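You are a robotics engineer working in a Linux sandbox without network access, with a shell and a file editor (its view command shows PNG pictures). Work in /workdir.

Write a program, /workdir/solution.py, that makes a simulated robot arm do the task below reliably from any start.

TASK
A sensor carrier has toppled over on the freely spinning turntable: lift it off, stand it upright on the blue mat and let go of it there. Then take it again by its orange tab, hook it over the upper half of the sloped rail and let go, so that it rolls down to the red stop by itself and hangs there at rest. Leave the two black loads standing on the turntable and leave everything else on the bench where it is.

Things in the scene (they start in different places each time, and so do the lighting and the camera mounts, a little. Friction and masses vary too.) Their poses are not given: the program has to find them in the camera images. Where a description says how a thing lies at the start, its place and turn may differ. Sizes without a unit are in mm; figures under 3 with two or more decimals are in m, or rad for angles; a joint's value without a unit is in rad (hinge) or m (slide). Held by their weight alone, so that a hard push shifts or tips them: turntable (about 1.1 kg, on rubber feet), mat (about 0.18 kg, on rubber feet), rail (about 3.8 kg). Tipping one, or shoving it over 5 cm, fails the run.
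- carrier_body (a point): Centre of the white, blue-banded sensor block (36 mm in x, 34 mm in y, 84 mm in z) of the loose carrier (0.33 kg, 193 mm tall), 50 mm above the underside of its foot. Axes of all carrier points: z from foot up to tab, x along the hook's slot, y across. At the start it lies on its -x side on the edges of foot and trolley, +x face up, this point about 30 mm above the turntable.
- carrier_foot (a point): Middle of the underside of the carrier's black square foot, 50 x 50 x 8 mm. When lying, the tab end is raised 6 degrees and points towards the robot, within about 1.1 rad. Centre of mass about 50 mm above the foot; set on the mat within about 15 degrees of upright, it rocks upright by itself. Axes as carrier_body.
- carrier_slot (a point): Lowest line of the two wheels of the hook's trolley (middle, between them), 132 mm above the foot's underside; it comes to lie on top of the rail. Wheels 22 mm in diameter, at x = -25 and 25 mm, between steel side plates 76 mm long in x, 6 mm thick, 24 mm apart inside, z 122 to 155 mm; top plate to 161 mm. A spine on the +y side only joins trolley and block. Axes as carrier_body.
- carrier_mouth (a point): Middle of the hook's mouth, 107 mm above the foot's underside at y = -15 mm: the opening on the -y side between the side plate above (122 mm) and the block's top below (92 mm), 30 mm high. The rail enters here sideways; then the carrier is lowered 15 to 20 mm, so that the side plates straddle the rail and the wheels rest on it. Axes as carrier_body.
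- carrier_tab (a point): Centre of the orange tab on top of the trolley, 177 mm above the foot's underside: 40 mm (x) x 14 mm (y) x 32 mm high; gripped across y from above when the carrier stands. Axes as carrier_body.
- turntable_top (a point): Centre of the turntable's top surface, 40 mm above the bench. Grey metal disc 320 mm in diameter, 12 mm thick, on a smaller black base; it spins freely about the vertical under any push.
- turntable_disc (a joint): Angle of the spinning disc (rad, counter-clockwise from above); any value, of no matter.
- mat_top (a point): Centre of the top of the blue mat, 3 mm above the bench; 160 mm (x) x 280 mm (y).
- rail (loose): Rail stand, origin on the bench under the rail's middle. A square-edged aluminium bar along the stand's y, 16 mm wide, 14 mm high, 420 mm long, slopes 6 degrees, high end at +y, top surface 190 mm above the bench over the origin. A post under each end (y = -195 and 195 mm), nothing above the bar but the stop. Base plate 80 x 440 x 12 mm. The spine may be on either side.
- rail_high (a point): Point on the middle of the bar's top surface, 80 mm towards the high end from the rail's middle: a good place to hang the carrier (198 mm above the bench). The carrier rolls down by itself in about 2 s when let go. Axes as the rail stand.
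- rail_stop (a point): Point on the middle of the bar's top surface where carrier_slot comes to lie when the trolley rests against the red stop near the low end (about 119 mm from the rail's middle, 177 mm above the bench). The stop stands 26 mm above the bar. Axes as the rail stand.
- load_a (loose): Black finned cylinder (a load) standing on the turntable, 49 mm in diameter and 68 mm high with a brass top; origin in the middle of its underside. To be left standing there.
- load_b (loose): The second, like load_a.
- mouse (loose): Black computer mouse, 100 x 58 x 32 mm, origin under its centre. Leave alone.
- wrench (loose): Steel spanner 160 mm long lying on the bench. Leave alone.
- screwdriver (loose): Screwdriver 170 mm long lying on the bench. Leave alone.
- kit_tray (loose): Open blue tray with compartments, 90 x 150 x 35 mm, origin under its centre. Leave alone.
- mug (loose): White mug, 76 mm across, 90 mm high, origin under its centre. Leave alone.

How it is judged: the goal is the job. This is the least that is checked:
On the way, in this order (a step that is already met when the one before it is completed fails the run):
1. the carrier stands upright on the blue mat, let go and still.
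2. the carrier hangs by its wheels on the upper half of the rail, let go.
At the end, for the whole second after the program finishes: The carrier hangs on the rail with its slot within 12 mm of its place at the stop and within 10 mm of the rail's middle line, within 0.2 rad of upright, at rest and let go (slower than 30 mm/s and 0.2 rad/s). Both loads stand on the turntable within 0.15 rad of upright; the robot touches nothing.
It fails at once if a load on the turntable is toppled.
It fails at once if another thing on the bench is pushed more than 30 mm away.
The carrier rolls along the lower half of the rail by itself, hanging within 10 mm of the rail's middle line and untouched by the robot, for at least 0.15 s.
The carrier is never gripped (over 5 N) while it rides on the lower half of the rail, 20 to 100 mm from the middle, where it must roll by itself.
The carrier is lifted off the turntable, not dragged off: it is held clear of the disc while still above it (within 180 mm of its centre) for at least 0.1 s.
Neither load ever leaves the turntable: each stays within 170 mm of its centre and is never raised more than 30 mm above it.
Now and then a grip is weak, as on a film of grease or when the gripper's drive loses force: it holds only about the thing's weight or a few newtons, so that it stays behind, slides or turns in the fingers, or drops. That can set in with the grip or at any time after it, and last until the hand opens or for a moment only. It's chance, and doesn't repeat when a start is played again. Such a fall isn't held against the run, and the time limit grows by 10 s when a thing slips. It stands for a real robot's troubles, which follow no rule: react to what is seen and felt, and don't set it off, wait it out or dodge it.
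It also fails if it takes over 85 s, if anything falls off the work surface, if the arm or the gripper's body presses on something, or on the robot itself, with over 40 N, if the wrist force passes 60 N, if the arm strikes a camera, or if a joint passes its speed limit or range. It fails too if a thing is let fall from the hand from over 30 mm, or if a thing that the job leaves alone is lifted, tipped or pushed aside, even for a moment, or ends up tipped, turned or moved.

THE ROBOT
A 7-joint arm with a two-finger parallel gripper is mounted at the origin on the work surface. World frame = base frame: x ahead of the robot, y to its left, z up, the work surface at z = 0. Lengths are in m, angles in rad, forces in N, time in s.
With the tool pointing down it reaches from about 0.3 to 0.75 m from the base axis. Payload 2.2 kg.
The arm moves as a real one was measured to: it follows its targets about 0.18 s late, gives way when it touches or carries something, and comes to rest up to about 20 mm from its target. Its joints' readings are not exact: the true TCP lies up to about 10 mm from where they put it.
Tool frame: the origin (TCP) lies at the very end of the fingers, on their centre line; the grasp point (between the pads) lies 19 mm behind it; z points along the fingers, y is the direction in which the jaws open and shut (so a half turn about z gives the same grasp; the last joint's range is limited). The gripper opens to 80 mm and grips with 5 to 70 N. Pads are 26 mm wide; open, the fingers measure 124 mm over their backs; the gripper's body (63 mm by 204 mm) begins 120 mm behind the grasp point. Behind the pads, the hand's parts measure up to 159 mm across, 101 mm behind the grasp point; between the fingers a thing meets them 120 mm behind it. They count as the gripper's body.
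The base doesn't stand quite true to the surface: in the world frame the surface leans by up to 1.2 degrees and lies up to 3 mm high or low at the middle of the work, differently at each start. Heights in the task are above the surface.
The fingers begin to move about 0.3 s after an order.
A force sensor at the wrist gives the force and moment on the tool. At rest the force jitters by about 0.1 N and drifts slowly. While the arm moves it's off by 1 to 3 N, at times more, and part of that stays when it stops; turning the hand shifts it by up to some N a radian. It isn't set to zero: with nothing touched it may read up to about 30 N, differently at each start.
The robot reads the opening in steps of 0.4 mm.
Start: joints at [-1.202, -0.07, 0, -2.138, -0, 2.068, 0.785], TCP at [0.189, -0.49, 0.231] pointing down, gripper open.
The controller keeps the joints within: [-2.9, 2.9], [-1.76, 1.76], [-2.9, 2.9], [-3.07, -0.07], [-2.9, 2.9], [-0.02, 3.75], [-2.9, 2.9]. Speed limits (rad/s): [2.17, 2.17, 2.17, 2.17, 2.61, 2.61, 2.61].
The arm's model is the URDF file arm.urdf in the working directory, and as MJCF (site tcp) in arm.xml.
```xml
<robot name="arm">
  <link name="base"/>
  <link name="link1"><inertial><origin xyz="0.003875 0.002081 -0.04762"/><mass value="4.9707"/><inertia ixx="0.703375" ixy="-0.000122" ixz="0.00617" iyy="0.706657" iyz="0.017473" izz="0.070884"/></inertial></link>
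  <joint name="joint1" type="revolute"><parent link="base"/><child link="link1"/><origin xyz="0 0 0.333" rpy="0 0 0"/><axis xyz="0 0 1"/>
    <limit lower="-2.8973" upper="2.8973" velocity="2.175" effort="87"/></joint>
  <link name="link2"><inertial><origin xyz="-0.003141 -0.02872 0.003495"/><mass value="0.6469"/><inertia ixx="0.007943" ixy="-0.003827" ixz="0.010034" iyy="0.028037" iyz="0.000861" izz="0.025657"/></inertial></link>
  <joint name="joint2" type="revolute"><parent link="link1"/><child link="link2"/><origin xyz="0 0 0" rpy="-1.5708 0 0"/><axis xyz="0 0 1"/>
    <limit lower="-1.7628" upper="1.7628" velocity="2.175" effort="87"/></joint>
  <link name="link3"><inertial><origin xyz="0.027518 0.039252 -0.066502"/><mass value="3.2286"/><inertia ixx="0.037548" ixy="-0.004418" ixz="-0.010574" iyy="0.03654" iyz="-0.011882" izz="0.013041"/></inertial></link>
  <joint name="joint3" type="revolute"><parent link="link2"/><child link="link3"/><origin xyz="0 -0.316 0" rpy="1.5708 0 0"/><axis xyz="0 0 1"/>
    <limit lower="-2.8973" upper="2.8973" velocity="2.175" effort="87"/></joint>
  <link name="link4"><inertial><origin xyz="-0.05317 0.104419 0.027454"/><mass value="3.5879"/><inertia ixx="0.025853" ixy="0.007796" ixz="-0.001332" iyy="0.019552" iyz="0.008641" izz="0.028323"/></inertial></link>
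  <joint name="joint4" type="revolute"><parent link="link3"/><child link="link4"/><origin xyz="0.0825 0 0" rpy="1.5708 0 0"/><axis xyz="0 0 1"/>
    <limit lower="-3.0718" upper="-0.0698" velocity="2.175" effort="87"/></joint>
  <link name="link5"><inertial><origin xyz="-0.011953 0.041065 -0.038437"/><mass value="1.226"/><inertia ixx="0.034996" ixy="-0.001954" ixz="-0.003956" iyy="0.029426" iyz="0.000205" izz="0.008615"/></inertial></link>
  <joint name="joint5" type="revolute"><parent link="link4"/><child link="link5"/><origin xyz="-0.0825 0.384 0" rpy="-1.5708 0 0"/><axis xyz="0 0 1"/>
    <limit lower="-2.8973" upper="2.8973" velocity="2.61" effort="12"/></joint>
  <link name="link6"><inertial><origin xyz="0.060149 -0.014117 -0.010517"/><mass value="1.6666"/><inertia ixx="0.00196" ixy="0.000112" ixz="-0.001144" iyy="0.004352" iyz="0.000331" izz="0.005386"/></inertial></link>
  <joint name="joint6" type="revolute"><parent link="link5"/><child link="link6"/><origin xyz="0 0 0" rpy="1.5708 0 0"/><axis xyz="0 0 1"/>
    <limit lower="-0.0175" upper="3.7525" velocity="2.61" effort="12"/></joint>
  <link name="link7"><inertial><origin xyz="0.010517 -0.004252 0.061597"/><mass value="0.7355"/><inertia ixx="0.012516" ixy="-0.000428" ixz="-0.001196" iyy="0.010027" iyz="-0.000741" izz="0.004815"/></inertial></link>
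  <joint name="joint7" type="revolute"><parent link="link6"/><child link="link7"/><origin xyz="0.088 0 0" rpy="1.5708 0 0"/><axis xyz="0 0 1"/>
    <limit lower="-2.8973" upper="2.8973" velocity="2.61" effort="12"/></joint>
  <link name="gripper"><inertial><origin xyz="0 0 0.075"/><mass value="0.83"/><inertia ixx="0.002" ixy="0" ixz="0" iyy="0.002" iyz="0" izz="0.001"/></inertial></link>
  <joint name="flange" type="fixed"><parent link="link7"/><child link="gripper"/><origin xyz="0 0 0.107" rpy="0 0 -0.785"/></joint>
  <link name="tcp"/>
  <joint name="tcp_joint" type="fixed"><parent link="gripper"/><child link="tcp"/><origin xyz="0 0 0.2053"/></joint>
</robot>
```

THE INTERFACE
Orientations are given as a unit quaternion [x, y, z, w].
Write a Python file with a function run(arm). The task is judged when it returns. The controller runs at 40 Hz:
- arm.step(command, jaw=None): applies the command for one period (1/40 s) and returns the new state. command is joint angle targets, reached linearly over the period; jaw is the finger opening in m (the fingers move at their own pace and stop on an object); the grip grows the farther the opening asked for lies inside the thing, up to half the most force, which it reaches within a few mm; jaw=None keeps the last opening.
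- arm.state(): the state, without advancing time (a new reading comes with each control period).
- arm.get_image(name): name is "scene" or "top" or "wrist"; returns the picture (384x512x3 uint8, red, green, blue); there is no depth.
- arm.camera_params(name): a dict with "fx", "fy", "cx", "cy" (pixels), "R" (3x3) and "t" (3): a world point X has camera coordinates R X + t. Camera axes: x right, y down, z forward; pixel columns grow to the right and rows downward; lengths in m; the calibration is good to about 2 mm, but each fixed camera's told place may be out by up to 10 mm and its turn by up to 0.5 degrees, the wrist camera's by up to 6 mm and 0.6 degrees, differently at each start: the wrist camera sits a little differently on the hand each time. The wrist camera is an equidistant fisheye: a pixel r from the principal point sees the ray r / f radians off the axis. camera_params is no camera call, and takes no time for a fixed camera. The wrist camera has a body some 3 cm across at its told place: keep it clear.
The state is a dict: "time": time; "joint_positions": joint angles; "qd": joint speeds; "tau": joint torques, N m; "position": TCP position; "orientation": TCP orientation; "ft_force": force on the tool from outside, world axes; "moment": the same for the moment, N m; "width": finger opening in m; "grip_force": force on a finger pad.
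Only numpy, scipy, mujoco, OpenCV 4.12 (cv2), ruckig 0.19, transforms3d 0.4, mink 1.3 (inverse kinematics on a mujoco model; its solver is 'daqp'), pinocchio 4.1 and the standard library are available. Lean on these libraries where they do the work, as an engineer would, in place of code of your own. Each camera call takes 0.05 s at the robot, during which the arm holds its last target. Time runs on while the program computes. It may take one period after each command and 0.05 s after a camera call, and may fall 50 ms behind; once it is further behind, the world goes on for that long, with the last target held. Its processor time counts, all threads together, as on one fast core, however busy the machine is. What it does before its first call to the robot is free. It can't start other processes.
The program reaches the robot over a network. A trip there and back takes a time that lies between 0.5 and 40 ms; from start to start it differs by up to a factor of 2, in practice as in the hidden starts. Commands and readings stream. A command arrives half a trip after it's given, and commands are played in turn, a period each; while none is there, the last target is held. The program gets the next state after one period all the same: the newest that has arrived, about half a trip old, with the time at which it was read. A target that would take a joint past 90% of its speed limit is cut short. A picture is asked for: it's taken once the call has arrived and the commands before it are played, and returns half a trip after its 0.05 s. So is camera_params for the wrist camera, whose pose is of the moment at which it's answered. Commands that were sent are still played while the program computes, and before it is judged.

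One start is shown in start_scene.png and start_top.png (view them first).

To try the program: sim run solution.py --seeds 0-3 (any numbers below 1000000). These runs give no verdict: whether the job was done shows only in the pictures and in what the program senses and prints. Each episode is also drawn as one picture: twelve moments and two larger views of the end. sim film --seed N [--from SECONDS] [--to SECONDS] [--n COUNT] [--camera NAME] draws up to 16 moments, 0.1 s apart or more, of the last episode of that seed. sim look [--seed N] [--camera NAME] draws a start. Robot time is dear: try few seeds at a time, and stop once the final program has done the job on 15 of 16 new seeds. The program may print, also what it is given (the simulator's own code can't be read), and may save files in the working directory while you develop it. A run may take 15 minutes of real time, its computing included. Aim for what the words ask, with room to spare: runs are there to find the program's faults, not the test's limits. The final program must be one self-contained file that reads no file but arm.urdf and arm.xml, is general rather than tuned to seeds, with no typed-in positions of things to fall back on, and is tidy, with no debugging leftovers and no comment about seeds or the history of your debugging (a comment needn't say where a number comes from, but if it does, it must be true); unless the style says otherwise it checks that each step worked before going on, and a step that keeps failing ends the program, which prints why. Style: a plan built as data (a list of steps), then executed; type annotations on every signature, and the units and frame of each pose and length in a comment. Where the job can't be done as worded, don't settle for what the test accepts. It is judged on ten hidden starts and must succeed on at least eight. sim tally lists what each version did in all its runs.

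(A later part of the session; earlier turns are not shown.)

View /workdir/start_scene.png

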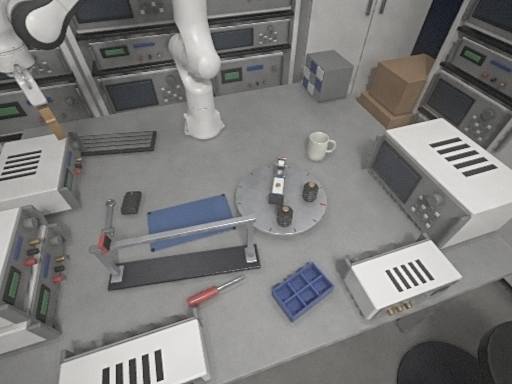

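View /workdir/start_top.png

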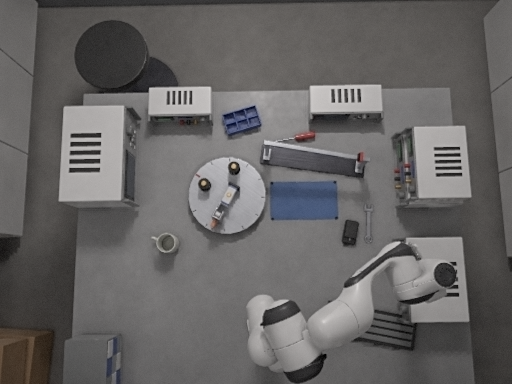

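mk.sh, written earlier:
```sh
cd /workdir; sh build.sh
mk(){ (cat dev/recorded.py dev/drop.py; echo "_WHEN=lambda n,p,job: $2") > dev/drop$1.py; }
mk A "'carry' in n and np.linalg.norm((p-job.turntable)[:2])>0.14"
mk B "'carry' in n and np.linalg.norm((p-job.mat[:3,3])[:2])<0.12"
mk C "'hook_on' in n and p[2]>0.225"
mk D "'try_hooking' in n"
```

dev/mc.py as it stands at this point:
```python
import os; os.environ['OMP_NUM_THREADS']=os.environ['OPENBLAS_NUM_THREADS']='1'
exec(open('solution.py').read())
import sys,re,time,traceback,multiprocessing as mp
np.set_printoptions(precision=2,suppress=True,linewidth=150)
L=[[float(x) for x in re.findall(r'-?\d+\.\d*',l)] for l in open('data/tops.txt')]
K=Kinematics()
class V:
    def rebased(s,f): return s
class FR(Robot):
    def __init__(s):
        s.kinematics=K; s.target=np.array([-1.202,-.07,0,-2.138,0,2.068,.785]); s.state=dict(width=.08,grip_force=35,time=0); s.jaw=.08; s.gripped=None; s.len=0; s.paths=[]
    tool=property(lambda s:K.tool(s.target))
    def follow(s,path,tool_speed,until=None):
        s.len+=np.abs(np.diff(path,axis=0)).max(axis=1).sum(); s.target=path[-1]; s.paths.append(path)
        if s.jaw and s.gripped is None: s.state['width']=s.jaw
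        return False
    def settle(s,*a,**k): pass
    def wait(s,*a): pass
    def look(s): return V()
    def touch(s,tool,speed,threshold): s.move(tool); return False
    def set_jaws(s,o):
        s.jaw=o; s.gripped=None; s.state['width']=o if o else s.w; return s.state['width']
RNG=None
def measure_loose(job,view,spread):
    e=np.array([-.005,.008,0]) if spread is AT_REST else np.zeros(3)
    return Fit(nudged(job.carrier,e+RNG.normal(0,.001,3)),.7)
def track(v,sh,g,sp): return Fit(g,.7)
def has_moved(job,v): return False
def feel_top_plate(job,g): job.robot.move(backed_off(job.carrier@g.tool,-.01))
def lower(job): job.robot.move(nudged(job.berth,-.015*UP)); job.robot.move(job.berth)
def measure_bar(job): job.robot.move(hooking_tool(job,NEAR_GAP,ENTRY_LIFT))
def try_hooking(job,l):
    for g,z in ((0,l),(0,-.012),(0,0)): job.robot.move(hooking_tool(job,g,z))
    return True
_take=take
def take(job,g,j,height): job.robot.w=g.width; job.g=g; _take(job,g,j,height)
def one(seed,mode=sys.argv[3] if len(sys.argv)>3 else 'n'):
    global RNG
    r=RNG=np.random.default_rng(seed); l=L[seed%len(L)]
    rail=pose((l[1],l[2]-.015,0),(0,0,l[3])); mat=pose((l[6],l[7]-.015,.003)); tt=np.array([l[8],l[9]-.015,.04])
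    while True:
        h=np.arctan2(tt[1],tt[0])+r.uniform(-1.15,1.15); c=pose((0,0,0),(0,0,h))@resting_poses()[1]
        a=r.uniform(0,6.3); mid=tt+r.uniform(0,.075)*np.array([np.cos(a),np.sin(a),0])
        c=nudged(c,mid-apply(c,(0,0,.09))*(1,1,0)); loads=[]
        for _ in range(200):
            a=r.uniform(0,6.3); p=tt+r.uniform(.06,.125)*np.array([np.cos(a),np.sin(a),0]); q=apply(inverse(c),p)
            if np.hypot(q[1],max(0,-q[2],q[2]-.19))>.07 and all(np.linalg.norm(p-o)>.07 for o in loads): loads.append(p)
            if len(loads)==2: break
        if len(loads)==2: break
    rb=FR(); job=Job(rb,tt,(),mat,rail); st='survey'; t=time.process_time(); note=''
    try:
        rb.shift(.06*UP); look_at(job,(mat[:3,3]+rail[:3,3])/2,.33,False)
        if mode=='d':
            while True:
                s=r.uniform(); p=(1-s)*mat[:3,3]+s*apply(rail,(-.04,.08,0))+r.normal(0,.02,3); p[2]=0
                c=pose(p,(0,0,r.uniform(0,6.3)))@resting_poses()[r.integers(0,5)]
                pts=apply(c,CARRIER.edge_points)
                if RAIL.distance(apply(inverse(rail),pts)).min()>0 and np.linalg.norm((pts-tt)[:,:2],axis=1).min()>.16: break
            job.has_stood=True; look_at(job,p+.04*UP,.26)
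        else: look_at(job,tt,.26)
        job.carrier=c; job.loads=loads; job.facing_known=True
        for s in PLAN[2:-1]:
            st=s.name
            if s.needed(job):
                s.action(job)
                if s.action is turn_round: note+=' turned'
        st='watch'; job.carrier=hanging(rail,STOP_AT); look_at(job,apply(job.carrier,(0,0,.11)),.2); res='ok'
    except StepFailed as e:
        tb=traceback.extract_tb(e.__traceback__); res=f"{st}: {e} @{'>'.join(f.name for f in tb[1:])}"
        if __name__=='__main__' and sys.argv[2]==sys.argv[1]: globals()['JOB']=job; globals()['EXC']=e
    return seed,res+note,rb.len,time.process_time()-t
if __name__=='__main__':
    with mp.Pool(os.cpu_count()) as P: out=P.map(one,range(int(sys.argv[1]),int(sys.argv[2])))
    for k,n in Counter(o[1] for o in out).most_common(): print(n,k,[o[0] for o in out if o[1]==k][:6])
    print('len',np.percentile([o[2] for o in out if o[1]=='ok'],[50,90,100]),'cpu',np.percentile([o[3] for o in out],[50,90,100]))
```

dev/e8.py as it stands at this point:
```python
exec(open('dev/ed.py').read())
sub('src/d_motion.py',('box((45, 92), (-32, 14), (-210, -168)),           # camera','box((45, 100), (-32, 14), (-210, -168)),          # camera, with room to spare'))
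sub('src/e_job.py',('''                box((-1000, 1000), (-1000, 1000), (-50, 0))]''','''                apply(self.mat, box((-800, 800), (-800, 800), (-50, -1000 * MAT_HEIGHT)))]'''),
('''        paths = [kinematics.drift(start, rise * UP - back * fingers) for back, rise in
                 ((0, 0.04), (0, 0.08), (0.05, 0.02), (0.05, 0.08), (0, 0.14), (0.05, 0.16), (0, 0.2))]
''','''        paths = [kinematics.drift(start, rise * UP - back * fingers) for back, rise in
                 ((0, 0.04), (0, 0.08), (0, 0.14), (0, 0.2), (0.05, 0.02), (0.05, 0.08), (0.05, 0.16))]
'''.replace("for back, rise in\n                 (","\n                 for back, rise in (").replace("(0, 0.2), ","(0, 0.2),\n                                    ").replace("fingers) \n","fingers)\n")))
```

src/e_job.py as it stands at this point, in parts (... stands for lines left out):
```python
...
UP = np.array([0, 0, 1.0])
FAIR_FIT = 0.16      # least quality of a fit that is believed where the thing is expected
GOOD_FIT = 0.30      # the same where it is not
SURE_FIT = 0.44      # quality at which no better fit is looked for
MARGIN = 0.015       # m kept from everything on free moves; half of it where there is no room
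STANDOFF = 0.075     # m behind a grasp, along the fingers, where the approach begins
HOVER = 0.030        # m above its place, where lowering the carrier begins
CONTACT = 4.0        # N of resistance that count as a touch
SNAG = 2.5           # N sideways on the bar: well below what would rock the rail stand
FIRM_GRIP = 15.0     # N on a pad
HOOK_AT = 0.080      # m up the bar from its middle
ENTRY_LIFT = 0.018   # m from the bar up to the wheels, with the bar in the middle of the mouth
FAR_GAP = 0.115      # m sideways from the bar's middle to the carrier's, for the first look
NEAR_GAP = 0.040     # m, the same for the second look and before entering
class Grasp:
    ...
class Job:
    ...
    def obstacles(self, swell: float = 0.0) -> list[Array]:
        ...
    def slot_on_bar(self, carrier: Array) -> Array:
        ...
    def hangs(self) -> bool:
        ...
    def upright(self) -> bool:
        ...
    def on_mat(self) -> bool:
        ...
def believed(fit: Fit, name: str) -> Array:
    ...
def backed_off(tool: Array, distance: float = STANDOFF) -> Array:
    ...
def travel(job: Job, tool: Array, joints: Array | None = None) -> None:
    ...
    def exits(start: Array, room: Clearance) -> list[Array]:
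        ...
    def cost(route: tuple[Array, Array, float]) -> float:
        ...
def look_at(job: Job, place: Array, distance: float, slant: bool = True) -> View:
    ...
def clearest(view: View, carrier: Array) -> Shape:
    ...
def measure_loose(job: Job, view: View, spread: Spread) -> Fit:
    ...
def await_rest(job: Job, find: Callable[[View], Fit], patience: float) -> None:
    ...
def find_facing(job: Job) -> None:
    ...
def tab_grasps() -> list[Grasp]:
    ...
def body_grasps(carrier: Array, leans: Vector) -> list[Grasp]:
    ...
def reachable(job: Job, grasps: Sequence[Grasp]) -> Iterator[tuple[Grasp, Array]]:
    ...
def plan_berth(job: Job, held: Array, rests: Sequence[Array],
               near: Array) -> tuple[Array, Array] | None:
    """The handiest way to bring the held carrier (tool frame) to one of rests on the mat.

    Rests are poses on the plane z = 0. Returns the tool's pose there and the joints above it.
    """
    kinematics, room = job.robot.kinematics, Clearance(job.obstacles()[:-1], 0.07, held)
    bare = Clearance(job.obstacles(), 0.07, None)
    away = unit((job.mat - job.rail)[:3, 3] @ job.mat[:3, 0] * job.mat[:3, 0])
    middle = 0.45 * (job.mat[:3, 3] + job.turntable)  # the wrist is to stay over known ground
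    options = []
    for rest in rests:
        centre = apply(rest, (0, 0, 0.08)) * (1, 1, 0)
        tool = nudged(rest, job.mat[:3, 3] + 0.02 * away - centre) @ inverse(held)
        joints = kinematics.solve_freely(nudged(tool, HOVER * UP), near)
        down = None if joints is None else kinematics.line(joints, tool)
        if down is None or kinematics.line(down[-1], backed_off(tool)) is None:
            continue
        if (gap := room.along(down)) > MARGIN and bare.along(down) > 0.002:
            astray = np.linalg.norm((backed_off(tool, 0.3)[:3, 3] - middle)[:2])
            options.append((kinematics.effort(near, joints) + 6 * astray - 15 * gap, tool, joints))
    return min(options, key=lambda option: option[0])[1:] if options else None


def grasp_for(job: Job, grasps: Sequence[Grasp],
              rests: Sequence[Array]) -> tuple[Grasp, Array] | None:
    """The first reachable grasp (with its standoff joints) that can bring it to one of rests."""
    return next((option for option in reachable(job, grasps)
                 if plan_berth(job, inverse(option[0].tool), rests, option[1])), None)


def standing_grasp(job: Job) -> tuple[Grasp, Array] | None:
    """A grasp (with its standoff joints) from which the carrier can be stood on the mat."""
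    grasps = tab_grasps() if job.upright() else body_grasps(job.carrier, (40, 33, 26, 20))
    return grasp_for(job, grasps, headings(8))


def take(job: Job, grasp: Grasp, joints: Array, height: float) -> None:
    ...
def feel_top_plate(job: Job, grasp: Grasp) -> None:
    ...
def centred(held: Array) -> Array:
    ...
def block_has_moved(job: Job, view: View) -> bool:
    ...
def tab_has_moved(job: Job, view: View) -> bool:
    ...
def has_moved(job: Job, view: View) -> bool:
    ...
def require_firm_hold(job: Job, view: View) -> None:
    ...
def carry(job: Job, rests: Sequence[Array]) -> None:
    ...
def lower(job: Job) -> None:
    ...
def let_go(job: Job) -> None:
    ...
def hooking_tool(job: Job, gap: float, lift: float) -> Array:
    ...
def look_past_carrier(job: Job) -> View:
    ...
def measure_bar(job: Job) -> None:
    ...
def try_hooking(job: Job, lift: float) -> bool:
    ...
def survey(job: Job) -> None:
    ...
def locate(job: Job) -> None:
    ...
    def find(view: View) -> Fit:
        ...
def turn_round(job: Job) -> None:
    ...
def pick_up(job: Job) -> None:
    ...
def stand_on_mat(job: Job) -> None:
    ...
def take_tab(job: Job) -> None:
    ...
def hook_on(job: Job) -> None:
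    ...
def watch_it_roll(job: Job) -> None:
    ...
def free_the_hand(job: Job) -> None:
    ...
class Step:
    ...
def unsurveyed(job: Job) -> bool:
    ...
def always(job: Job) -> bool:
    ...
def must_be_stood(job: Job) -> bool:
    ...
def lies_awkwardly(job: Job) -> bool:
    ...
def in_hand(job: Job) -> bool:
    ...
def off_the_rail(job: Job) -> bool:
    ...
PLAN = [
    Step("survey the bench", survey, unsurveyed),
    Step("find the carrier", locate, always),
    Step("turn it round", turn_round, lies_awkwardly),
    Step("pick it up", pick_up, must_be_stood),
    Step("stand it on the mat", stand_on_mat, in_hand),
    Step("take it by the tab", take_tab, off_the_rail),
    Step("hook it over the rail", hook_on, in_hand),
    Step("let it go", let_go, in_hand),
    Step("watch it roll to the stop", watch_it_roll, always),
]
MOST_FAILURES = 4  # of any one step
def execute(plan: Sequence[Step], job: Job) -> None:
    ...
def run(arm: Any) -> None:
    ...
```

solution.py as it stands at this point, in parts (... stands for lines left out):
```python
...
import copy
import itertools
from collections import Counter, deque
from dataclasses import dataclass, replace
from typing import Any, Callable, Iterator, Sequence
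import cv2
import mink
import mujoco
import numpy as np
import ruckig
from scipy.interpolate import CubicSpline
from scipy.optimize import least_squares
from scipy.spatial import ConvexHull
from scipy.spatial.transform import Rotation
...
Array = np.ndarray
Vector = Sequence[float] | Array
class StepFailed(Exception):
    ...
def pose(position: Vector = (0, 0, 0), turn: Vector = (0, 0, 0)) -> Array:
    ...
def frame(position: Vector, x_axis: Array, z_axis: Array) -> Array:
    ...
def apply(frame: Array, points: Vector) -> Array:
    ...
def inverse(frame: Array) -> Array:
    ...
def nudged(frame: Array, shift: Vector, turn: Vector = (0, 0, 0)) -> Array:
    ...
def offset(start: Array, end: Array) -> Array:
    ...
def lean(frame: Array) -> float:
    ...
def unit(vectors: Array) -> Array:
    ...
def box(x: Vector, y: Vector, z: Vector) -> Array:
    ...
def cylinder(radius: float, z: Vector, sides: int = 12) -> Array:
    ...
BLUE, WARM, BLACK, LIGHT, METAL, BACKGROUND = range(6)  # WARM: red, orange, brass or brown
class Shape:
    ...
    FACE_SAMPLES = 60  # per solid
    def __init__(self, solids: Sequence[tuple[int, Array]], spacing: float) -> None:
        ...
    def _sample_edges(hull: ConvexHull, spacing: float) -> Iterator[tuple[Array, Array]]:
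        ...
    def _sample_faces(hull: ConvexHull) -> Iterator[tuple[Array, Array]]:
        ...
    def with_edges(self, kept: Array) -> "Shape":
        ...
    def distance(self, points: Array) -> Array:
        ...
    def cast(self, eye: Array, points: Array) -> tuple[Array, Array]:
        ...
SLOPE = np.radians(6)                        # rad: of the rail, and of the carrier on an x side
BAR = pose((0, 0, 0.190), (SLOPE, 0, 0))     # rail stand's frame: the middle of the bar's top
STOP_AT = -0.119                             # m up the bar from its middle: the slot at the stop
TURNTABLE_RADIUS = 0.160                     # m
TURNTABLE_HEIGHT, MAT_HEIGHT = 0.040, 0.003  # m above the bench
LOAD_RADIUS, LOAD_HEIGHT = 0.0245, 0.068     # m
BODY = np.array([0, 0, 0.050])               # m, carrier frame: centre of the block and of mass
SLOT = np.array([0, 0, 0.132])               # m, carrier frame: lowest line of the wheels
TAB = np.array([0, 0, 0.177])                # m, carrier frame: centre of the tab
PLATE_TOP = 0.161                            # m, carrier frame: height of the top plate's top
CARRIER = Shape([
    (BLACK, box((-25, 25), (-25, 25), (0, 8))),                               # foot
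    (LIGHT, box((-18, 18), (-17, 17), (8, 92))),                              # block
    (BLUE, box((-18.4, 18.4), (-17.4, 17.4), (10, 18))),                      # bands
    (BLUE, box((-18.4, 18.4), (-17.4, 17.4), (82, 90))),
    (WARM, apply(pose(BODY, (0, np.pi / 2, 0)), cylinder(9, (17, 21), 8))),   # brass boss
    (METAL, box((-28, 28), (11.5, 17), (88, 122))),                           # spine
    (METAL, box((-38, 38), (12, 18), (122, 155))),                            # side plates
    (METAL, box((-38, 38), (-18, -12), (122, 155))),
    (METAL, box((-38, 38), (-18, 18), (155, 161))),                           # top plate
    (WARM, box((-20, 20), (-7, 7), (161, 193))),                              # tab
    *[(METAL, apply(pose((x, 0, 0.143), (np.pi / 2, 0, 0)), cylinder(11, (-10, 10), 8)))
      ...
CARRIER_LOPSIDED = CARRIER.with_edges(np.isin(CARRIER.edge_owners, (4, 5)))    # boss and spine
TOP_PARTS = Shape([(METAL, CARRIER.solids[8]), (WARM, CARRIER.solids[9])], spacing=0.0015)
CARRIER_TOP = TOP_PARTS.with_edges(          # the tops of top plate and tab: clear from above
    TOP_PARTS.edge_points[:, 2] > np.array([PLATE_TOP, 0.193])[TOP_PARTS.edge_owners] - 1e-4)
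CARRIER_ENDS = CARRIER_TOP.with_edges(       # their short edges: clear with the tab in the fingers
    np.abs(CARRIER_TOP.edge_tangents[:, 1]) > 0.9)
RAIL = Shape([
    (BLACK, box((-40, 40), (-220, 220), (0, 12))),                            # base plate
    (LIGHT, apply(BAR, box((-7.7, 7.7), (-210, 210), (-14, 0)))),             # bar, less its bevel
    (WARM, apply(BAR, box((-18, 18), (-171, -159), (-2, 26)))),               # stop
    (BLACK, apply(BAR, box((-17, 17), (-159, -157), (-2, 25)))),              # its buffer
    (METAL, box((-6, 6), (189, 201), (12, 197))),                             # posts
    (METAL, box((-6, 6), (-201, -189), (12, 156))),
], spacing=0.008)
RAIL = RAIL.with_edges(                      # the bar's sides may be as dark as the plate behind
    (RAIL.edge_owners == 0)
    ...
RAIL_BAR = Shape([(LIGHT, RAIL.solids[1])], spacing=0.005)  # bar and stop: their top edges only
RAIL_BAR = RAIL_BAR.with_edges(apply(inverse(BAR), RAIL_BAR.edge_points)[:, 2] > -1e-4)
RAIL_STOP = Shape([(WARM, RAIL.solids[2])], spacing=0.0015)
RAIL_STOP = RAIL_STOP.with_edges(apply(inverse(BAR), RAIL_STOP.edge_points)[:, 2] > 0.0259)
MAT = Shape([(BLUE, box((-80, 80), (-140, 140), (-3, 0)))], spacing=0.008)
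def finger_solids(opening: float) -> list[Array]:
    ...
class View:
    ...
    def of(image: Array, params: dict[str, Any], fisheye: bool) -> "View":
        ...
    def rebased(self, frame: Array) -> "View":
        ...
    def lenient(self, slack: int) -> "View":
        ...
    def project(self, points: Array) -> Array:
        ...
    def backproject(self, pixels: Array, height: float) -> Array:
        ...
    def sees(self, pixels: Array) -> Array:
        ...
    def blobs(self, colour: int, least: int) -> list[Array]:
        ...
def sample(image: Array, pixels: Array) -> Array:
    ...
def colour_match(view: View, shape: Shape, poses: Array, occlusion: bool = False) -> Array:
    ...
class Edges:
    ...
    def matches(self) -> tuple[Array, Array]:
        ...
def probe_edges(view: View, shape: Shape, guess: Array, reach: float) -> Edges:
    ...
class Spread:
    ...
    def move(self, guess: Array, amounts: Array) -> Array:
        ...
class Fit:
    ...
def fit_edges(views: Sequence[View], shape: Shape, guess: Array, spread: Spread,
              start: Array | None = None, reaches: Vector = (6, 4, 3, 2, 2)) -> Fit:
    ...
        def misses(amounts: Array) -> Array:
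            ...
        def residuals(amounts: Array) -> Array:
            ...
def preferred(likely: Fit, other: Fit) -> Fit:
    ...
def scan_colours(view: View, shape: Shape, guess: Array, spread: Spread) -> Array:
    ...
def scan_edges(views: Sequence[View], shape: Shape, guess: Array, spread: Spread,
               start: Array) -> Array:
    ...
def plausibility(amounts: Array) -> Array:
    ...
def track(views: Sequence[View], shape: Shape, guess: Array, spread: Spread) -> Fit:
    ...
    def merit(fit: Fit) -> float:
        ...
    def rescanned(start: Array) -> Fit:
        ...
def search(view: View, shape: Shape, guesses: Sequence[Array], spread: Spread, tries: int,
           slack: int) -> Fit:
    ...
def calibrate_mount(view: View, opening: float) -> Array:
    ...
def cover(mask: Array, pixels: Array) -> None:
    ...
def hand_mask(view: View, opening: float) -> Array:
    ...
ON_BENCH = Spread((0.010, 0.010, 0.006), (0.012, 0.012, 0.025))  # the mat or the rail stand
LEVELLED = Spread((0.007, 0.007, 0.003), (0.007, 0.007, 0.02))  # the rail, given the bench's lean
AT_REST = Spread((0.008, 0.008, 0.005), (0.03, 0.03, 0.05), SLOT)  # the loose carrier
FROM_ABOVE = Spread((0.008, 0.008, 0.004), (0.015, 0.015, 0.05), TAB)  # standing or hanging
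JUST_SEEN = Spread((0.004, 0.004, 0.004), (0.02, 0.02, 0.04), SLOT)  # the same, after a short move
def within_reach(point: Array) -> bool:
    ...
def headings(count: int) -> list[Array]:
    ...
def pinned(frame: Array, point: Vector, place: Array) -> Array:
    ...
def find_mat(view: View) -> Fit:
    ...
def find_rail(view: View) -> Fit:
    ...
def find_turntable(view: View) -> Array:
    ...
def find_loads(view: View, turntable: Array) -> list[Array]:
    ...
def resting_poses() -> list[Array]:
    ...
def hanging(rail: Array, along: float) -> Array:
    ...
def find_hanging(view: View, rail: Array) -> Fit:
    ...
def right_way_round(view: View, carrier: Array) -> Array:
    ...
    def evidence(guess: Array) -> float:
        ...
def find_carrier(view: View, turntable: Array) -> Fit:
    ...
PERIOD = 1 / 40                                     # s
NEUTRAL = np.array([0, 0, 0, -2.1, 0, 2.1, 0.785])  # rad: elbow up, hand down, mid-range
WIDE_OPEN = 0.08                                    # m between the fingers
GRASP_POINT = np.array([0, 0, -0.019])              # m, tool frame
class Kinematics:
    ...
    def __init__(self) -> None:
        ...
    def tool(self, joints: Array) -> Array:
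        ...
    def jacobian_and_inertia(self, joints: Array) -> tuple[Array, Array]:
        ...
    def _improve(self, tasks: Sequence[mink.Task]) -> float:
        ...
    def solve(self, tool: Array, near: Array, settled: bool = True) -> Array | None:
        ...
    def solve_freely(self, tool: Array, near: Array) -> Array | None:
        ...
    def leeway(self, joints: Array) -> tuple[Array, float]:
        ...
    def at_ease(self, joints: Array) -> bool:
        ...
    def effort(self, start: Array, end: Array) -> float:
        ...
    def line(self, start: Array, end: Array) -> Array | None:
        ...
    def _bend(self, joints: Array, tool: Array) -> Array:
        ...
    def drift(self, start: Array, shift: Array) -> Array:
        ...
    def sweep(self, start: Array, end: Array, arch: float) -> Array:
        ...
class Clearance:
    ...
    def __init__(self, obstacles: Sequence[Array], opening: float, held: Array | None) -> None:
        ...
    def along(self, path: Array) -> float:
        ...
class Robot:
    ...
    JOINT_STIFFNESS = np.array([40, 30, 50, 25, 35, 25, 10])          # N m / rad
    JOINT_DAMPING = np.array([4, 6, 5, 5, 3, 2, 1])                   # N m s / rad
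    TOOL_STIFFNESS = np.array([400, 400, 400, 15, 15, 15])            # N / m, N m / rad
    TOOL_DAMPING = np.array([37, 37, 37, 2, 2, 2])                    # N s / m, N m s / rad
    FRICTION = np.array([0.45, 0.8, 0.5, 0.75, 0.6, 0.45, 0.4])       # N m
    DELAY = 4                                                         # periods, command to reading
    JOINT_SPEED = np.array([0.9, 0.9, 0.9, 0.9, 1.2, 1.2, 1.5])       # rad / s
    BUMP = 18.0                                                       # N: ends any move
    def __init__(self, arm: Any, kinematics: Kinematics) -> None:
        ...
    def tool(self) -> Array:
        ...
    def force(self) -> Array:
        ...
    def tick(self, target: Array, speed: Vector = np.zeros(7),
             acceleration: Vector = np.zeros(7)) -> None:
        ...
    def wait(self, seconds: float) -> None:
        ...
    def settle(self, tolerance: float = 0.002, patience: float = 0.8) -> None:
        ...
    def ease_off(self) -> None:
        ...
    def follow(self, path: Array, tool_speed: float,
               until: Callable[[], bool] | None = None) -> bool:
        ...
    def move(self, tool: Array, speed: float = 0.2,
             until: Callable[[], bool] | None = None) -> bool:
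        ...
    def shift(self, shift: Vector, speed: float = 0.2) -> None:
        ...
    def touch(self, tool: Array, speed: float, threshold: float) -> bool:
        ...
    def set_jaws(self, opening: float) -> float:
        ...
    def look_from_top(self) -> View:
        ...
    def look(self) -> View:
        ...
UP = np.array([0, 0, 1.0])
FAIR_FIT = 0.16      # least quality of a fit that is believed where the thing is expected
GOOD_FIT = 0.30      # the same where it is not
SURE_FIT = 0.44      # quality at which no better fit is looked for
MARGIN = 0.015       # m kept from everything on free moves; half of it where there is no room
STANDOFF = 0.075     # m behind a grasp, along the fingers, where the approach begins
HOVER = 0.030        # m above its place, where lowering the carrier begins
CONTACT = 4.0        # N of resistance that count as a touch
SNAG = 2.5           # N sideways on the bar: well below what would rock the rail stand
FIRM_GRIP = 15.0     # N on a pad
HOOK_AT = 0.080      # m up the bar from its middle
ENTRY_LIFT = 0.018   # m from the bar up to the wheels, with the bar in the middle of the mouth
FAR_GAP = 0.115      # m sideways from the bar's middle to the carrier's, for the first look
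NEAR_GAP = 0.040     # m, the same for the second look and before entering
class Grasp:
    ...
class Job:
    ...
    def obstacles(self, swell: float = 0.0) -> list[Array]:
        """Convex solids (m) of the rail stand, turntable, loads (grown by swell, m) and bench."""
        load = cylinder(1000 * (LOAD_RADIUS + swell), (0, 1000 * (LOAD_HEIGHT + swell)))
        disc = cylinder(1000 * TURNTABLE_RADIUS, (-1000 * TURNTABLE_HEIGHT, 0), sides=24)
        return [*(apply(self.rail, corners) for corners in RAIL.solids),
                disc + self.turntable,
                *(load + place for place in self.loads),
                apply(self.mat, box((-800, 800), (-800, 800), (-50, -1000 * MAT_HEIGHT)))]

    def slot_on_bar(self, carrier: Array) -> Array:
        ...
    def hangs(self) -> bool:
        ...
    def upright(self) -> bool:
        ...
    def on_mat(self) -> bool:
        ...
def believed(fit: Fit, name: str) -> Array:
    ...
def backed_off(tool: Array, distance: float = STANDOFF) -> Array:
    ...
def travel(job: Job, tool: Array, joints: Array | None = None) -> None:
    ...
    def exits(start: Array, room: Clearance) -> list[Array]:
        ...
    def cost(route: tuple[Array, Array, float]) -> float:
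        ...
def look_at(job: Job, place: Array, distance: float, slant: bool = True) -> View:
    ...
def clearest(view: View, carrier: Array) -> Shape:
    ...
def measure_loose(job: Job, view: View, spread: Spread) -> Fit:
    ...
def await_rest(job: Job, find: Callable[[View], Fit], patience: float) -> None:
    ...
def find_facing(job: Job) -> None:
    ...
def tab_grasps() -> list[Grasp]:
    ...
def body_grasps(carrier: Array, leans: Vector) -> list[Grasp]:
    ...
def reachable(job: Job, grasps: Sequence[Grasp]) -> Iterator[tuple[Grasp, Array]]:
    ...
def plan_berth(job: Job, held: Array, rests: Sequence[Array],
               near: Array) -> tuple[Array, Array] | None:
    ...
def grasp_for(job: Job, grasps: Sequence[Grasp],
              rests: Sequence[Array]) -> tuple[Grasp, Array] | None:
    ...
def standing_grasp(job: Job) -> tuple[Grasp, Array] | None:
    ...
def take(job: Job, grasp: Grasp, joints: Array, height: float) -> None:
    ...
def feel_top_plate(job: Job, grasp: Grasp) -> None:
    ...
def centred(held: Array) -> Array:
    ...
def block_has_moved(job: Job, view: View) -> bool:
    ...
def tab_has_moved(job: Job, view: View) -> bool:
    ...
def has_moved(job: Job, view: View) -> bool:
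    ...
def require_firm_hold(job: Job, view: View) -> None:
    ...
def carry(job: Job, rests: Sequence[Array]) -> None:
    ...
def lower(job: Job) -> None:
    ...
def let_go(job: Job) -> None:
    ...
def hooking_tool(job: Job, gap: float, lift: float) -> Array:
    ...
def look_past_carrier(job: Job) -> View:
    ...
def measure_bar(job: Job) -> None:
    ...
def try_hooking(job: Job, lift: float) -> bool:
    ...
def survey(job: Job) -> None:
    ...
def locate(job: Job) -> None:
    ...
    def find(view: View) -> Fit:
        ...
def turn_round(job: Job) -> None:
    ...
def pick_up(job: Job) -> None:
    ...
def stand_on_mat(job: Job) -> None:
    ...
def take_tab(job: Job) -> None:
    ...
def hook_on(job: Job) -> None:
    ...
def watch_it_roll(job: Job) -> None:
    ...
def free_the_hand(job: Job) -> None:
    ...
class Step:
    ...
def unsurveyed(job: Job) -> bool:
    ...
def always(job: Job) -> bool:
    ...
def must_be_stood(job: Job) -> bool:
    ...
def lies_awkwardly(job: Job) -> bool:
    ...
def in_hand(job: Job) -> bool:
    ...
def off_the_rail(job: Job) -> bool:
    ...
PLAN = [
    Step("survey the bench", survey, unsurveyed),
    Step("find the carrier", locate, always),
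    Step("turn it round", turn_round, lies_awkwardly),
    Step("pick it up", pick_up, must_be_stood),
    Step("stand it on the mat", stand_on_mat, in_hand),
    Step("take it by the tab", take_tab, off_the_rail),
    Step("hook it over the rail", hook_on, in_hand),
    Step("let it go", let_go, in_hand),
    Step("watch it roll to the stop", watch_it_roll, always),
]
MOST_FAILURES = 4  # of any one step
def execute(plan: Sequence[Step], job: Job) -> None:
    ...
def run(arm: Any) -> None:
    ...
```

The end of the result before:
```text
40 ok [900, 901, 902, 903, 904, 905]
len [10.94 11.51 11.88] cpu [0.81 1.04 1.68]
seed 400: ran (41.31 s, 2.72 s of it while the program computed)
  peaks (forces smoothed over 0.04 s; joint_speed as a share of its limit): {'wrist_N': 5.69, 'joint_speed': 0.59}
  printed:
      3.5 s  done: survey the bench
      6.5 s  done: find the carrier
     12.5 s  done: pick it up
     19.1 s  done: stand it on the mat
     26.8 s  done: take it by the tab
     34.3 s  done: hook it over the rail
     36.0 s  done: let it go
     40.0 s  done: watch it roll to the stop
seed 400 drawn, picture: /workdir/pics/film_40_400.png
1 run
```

```bash
cd /workdir && sim film --seed 400 --from 8 --to 19 --n 12 --camera scene; sim tally | tail -3
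```

```text
picture: /workdir/pics/part_4_400.png
version 16, solution.py: 4 runs, on seeds 400-403; peak wrist force 5 N, highest fall 0 mm, largest shift of a thing to be left alone 0 mm
version 17, dev/stuck.py: 1 runs, on seeds 400; peak wrist force 2 N, highest fall 0 mm, largest shift of a thing to be left alone 0 mm
version 18, solution.py as it stands: 1 runs, on seeds 400; peak wrist force 6 N, highest fall 0 mm, largest shift of a thing to be left alone 0 mm
```

View /workdir/pics/part_4_400.png

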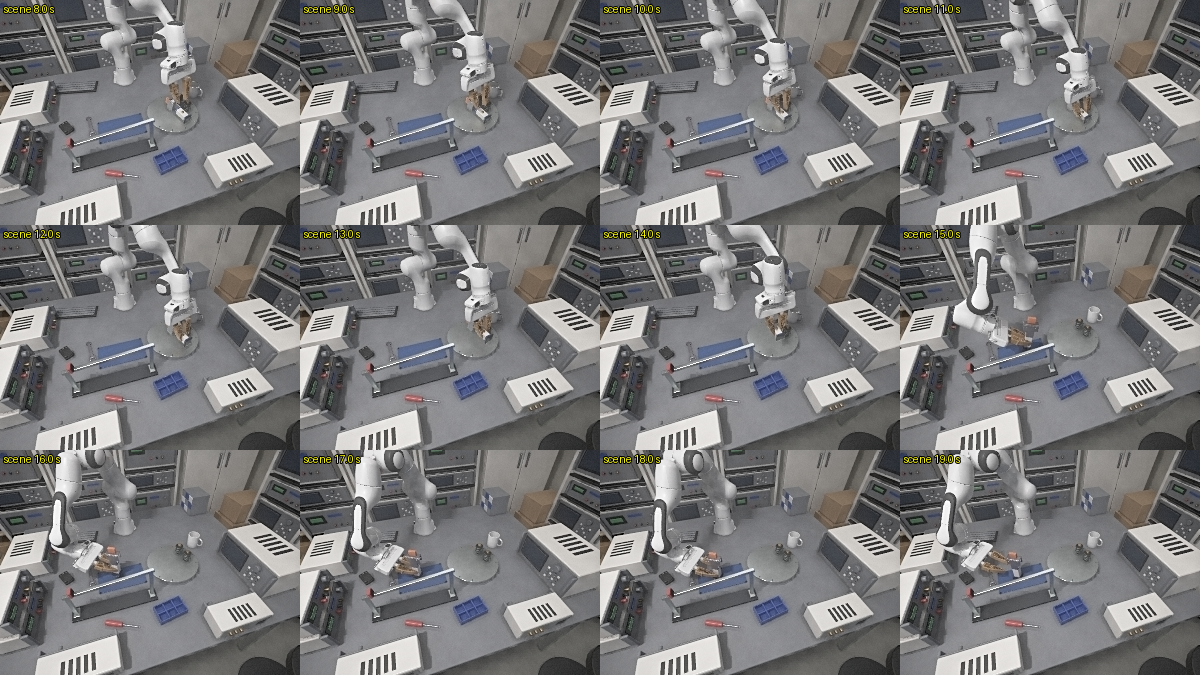

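```bash
cd /workdir && cat > dev/t17.py <<'E'
import sys
src=open('dev/mc.py').read().split("if __name__=='__main__':\n    with")[0]
exec(src)
_carry=carry
LOG=[]
def carry(job,rests):
    _carry(job,rests); t=job.berth; q=K.solve(t,job.robot.target,False); q=job.robot.target if q is None else q; K.tool(q); d=K.configuration.data
    LOG.append(np.r_[d.body('link6').xpos,d.body('link7').xpos,apply(t,(.068,0,-.189)),job.mat[:2,3],np.degrees(np.arcsin(-t[2,2])),np.linalg.norm((backed_off(t,.3)[:3,3]-.45*(job.mat[:3,3]+job.turntable))[:2]),t[2,0]])
def f(s):
    LOG.clear(); r=one(s); return r,LOG[-1] if LOG else None
with mp.Pool(4) as P: out=P.map(f,range(int(sys.argv[1]),int(sys.argv[2])))
print(Counter(o[0][1] for o in out))
A=np.array([o[1] for o in out if o[1] is not None]); print(Counter(zip(A[:,11].round().tolist(),np.sign(A[:,13]).tolist())))
print('astray',np.percentile(A[:,12],[50,80,90,95,99,100])); print(A[np.argsort(A[:,1])[:12]])
I=cv2.resize(cv2.imread('data/tops/102.png'),None,fx=3,fy=3)
cam=np.eye(4); cam[:3,3]=(.205,.033,1.989); cam[:3,:3]=Rotation.from_rotvec((0.002,-.182,0)).as_matrix()@np.array([[0,-1,0],[-1,0,0],[0,0,-1]])
v=View(None,None,None,np.array([479.2]*2),np.array([255.7,191.5]),False,cam)
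for k,c in ((0,(0,0,255)),(6,(0,255,0))):
    for p in v.project(A[:,k:k+3]): cv2.circle(I,tuple((p*3).astype(int).tolist()),3,c,-1)
cv2.imwrite('m.png',I)
E
python dev/t17.py 0 300
```

View /workdir/m.png

```text
Counter({'ok': 299, 'ok turned': 1})
Counter({(40.0, -1.0): 224, (33.0, -1.0): 56, (26.0, -1.0): 11, (20.0, -1.0): 9})
astray [0.06 0.08 0.12 0.15 0.38 0.39]
[[ 0.35 -0.37  0.28  0.38 -0.41  0.21  0.38 -0.35  0.09  0.4  -0.16 33.    0.39 -0.84]
 [ 0.35 -0.37  0.28  0.38 -0.41  0.21  0.38 -0.35  0.09  0.4  -0.16 33.    0.39 -0.84]
 [ 0.29 -0.34  0.28  0.31 -0.4   0.21  0.34 -0.34  0.09  0.45 -0.18 33.    0.39 -0.84]
 [ 0.41 -0.31  0.28  0.45 -0.35  0.21  0.45 -0.29  0.09  0.47 -0.1  32.99  0.38 -0.84]
 [ 0.41 -0.2   0.28  0.45 -0.24  0.21  0.45 -0.18  0.09  0.47  0.01 33.    0.37 -0.84]
 [ 0.34 -0.06  0.3   0.38 -0.01  0.24  0.38 -0.06  0.11  0.4  -0.23 40.    0.07 -0.77]
 [ 0.34 -0.06  0.3   0.38 -0.01  0.24  0.38 -0.06  0.11  0.4  -0.23 40.    0.07 -0.77]
 [ 0.36 -0.06  0.3   0.4  -0.01  0.24  0.4  -0.06  0.11  0.42 -0.23 40.    0.02 -0.77]
 [ 0.36 -0.06  0.3   0.4  -0.01  0.24  0.4  -0.06  0.11  0.42 -0.23 40.    0.02 -0.77]
 [ 0.38 -0.06  0.3   0.42 -0.01  0.24  0.42 -0.06  0.11  0.44 -0.23 40.    0.02 -0.77]
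 [ 0.41 -0.06  0.3   0.46 -0.01  0.24  0.46 -0.06  0.11  0.48 -0.23 40.    0.08 -0.77]
 [ 0.31 -0.05  0.3   0.32  0.01  0.24  0.34 -0.03  0.11  0.45 -0.18 40.    0.11 -0.77]]
```

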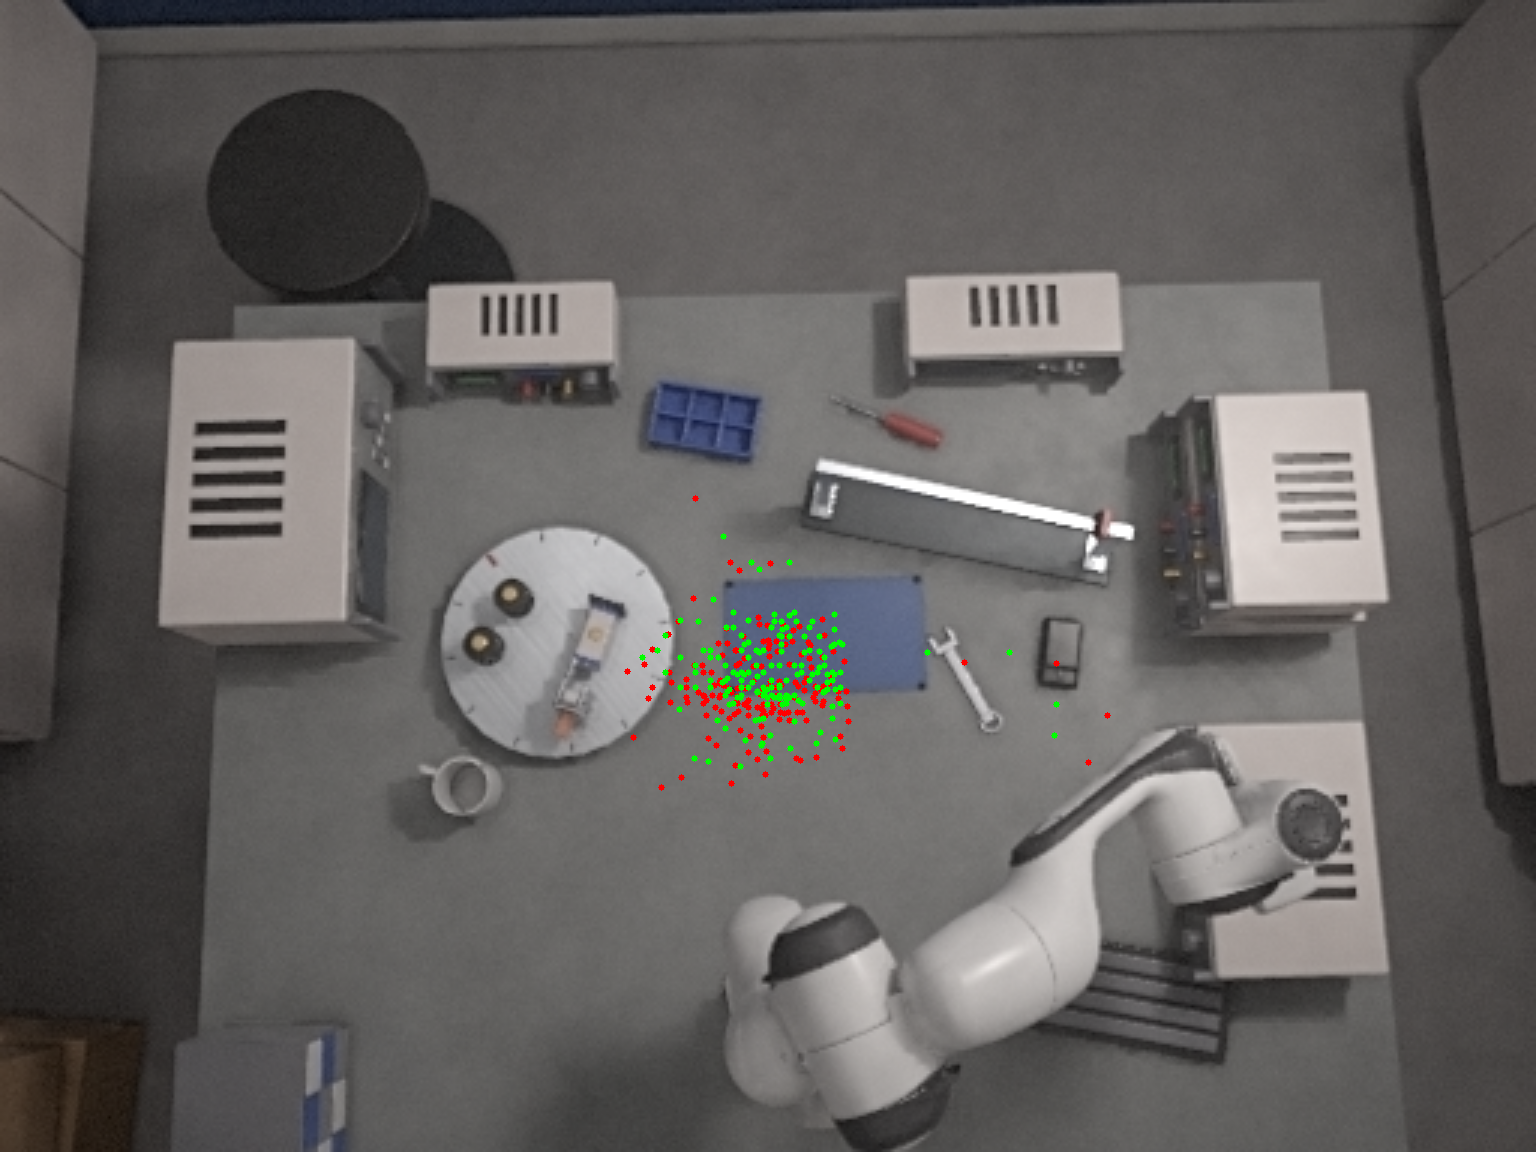

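```bash
cd /workdir && cat > dev/e10.py <<'E'
exec(open('dev/ed.py').read())
between('src/e_job.py','    kinematics, room = job.robot.kinematics, Clearance(job.obstacles()[:-1]','def grasp_for(','''    kinematics, mat = job.robot.kinematics, job.mat[:3, 3]
    room, bare = Clearance(job.obstacles()[:-1], 0.07, held), Clearance(job.obstacles(), 0.07, None)
    off_rail, off_turntable = (axis * np.sign((mat - thing) @ axis) for axis, thing in
                               zip(job.mat[:3, :2].T, (job.rail[:3, 3], job.turntable)))
    middle = 0.45 * (mat + job.turntable)  # the wrist is to stay over the free ground round here
    for spot in (mat + 0.02 * off_rail + along * off_turntable for along in (0, 0.06)):
        options = []
        for rest in rests:
            tool = nudged(rest, spot - apply(rest, (0, 0, 0.08)) * (1, 1, 0)) @ inverse(held)
            wrist = backed_off(tool, 0.3)[:3, 3]
            if (wrist - mat) @ off_turntable > 0.1:
                continue
            joints = kinematics.solve_freely(nudged(tool, HOVER * UP), near)
            down = None if joints is None else kinematics.line(joints, tool)
            if down is None or kinematics.line(down[-1], backed_off(tool)) is None:
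                continue
            if (gap := room.along(down)) > MARGIN and bare.along(down) > 0.002:
                cost = kinematics.effort(near, joints) + 6 * np.linalg.norm((wrist - middle)[:2])
                options.append((cost - 15 * gap, tool, joints))
        if options:
            return min(options, key=lambda option: option[0])[1:]
    return None


''')
sub('src/e_job.py',('return grasp_for(job, grasps, headings(8))','return grasp_for(job, grasps, headings(12))'))
E
python dev/e10.py; sh dev/mk.sh; python dev/t17.py 0 500; python dev/mc.py 0 200 d
```

```text
Counter({'ok': 498, 'ok turned': 1, "stand it on the mat: a pose is out of the arm's reach @stand_on_mat>let_go>move": 1})
Counter({(40.0, -1.0): 374, (33.0, -1.0): 90, (20.0, -1.0): 18, (26.0, -1.0): 16, (40.0, 1.0): 2})
astray [0.06 0.08 0.12 0.15 0.23 0.31]
[[ 0.23 -0.17  0.28  0.18 -0.19  0.21  0.25 -0.18  0.09  0.45 -0.18 33.    0.29 -0.84]
 [ 0.18 -0.15  0.28  0.13 -0.17  0.21  0.2  -0.16  0.09  0.4  -0.16 32.99  0.31 -0.84]
 [ 0.18 -0.15  0.28  0.13 -0.17  0.21  0.2  -0.16  0.09  0.4  -0.16 33.    0.31 -0.84]
 [ 0.18 -0.15  0.28  0.13 -0.17  0.21  0.2  -0.16  0.09  0.4  -0.16 33.    0.31 -0.84]
 [ 0.22 -0.1   0.26  0.18 -0.11  0.18  0.27 -0.1   0.06  0.47 -0.1  26.    0.28 -0.9 ]
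 [ 0.34 -0.06  0.3   0.38 -0.01  0.24  0.38 -0.06  0.11  0.4  -0.23 40.    0.07 -0.77]
 [ 0.34 -0.06  0.3   0.38 -0.01  0.24  0.38 -0.06  0.11  0.4  -0.23 40.    0.07 -0.77]
 [ 0.34 -0.06  0.3   0.38 -0.01  0.24  0.38 -0.06  0.11  0.4  -0.23 40.    0.07 -0.77]
 [ 0.34 -0.06  0.3   0.38 -0.01  0.24  0.38 -0.06  0.11  0.4  -0.23 40.    0.07 -0.77]
 [ 0.36 -0.06  0.3   0.4  -0.01  0.24  0.4  -0.06  0.11  0.42 -0.23 40.    0.02 -0.77]
 [ 0.36 -0.06  0.3   0.4  -0.01  0.24  0.4  -0.06  0.11  0.42 -0.23 40.    0.02 -0.77]
 [ 0.36 -0.06  0.3   0.4  -0.01  0.24  0.4  -0.06  0.11  0.42 -0.23 40.    0.02 -0.77]]
180 ok [0, 1, 2, 3, 4, 5]
11 turn it round: the hand cannot get at the carrier @turn_round [7, 19, 24, 47, 69, 86]
9 ok turned [37, 50, 59, 95, 117, 164]
len [11.85 13.81 15.82] cpu [0.64 0.78 1.6 ]
```

```bash
cd /workdir && cat > dev/e11.py <<'E'
exec(open('dev/ed.py').read())
sub('src/e_job.py',('''"""Convex solids (m) of the rail stand, turntable, loads (grown by swell, m) and bench."""''','''"""Convex solids (m) to keep clear of, the loads grown by swell (m); the bench is last."""'''),
('''                *(load + place for place in self.loads),
''','''                *(load + place for place in self.loads),
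                cylinder(130, (0, 420)),  # the arm's own base and shoulder
'''))
E
python dev/e11.py; sh dev/mk.sh; awk 'length>100' solution.py; python dev/t17.py 0 400 | head -8;  md5sum solution.py
```

```text
Counter({'ok': 387, 'take it by the tab: there is no clear way to the next pose @take_tab>take>take>travel': 11, 'ok turned': 1, "stand it on the mat: a pose is out of the arm's reach @stand_on_mat>let_go>move": 1})
Counter({(40.0, -1.0): 295, (33.0, -1.0): 77, (20.0, -1.0): 14, (26.0, -1.0): 13, (40.0, 1.0): 1})
astray [0.06 0.08 0.11 0.14 0.16 0.29]
[[ 0.23 -0.17  0.28  0.18 -0.19  0.21  0.25 -0.18  0.09  0.45 -0.18 33.    0.29 -0.84]
 [ 0.34 -0.06  0.3   0.38 -0.01  0.24  0.38 -0.06  0.11  0.4  -0.23 40.    0.07 -0.77]
 [ 0.34 -0.06  0.3   0.38 -0.01  0.24  0.38 -0.06  0.11  0.4  -0.23 40.    0.07 -0.77]
 [ 0.34 -0.06  0.3   0.38 -0.01  0.24  0.38 -0.06  0.11  0.4  -0.23 40.    0.07 -0.77]
 [ 0.36 -0.06  0.3   0.4  -0.01  0.24  0.4  -0.06  0.11  0.42 -0.23 40.    0.02 -0.77]
ca988f300d2dc2d507d6ca6b66d8f06a  solution.py
```

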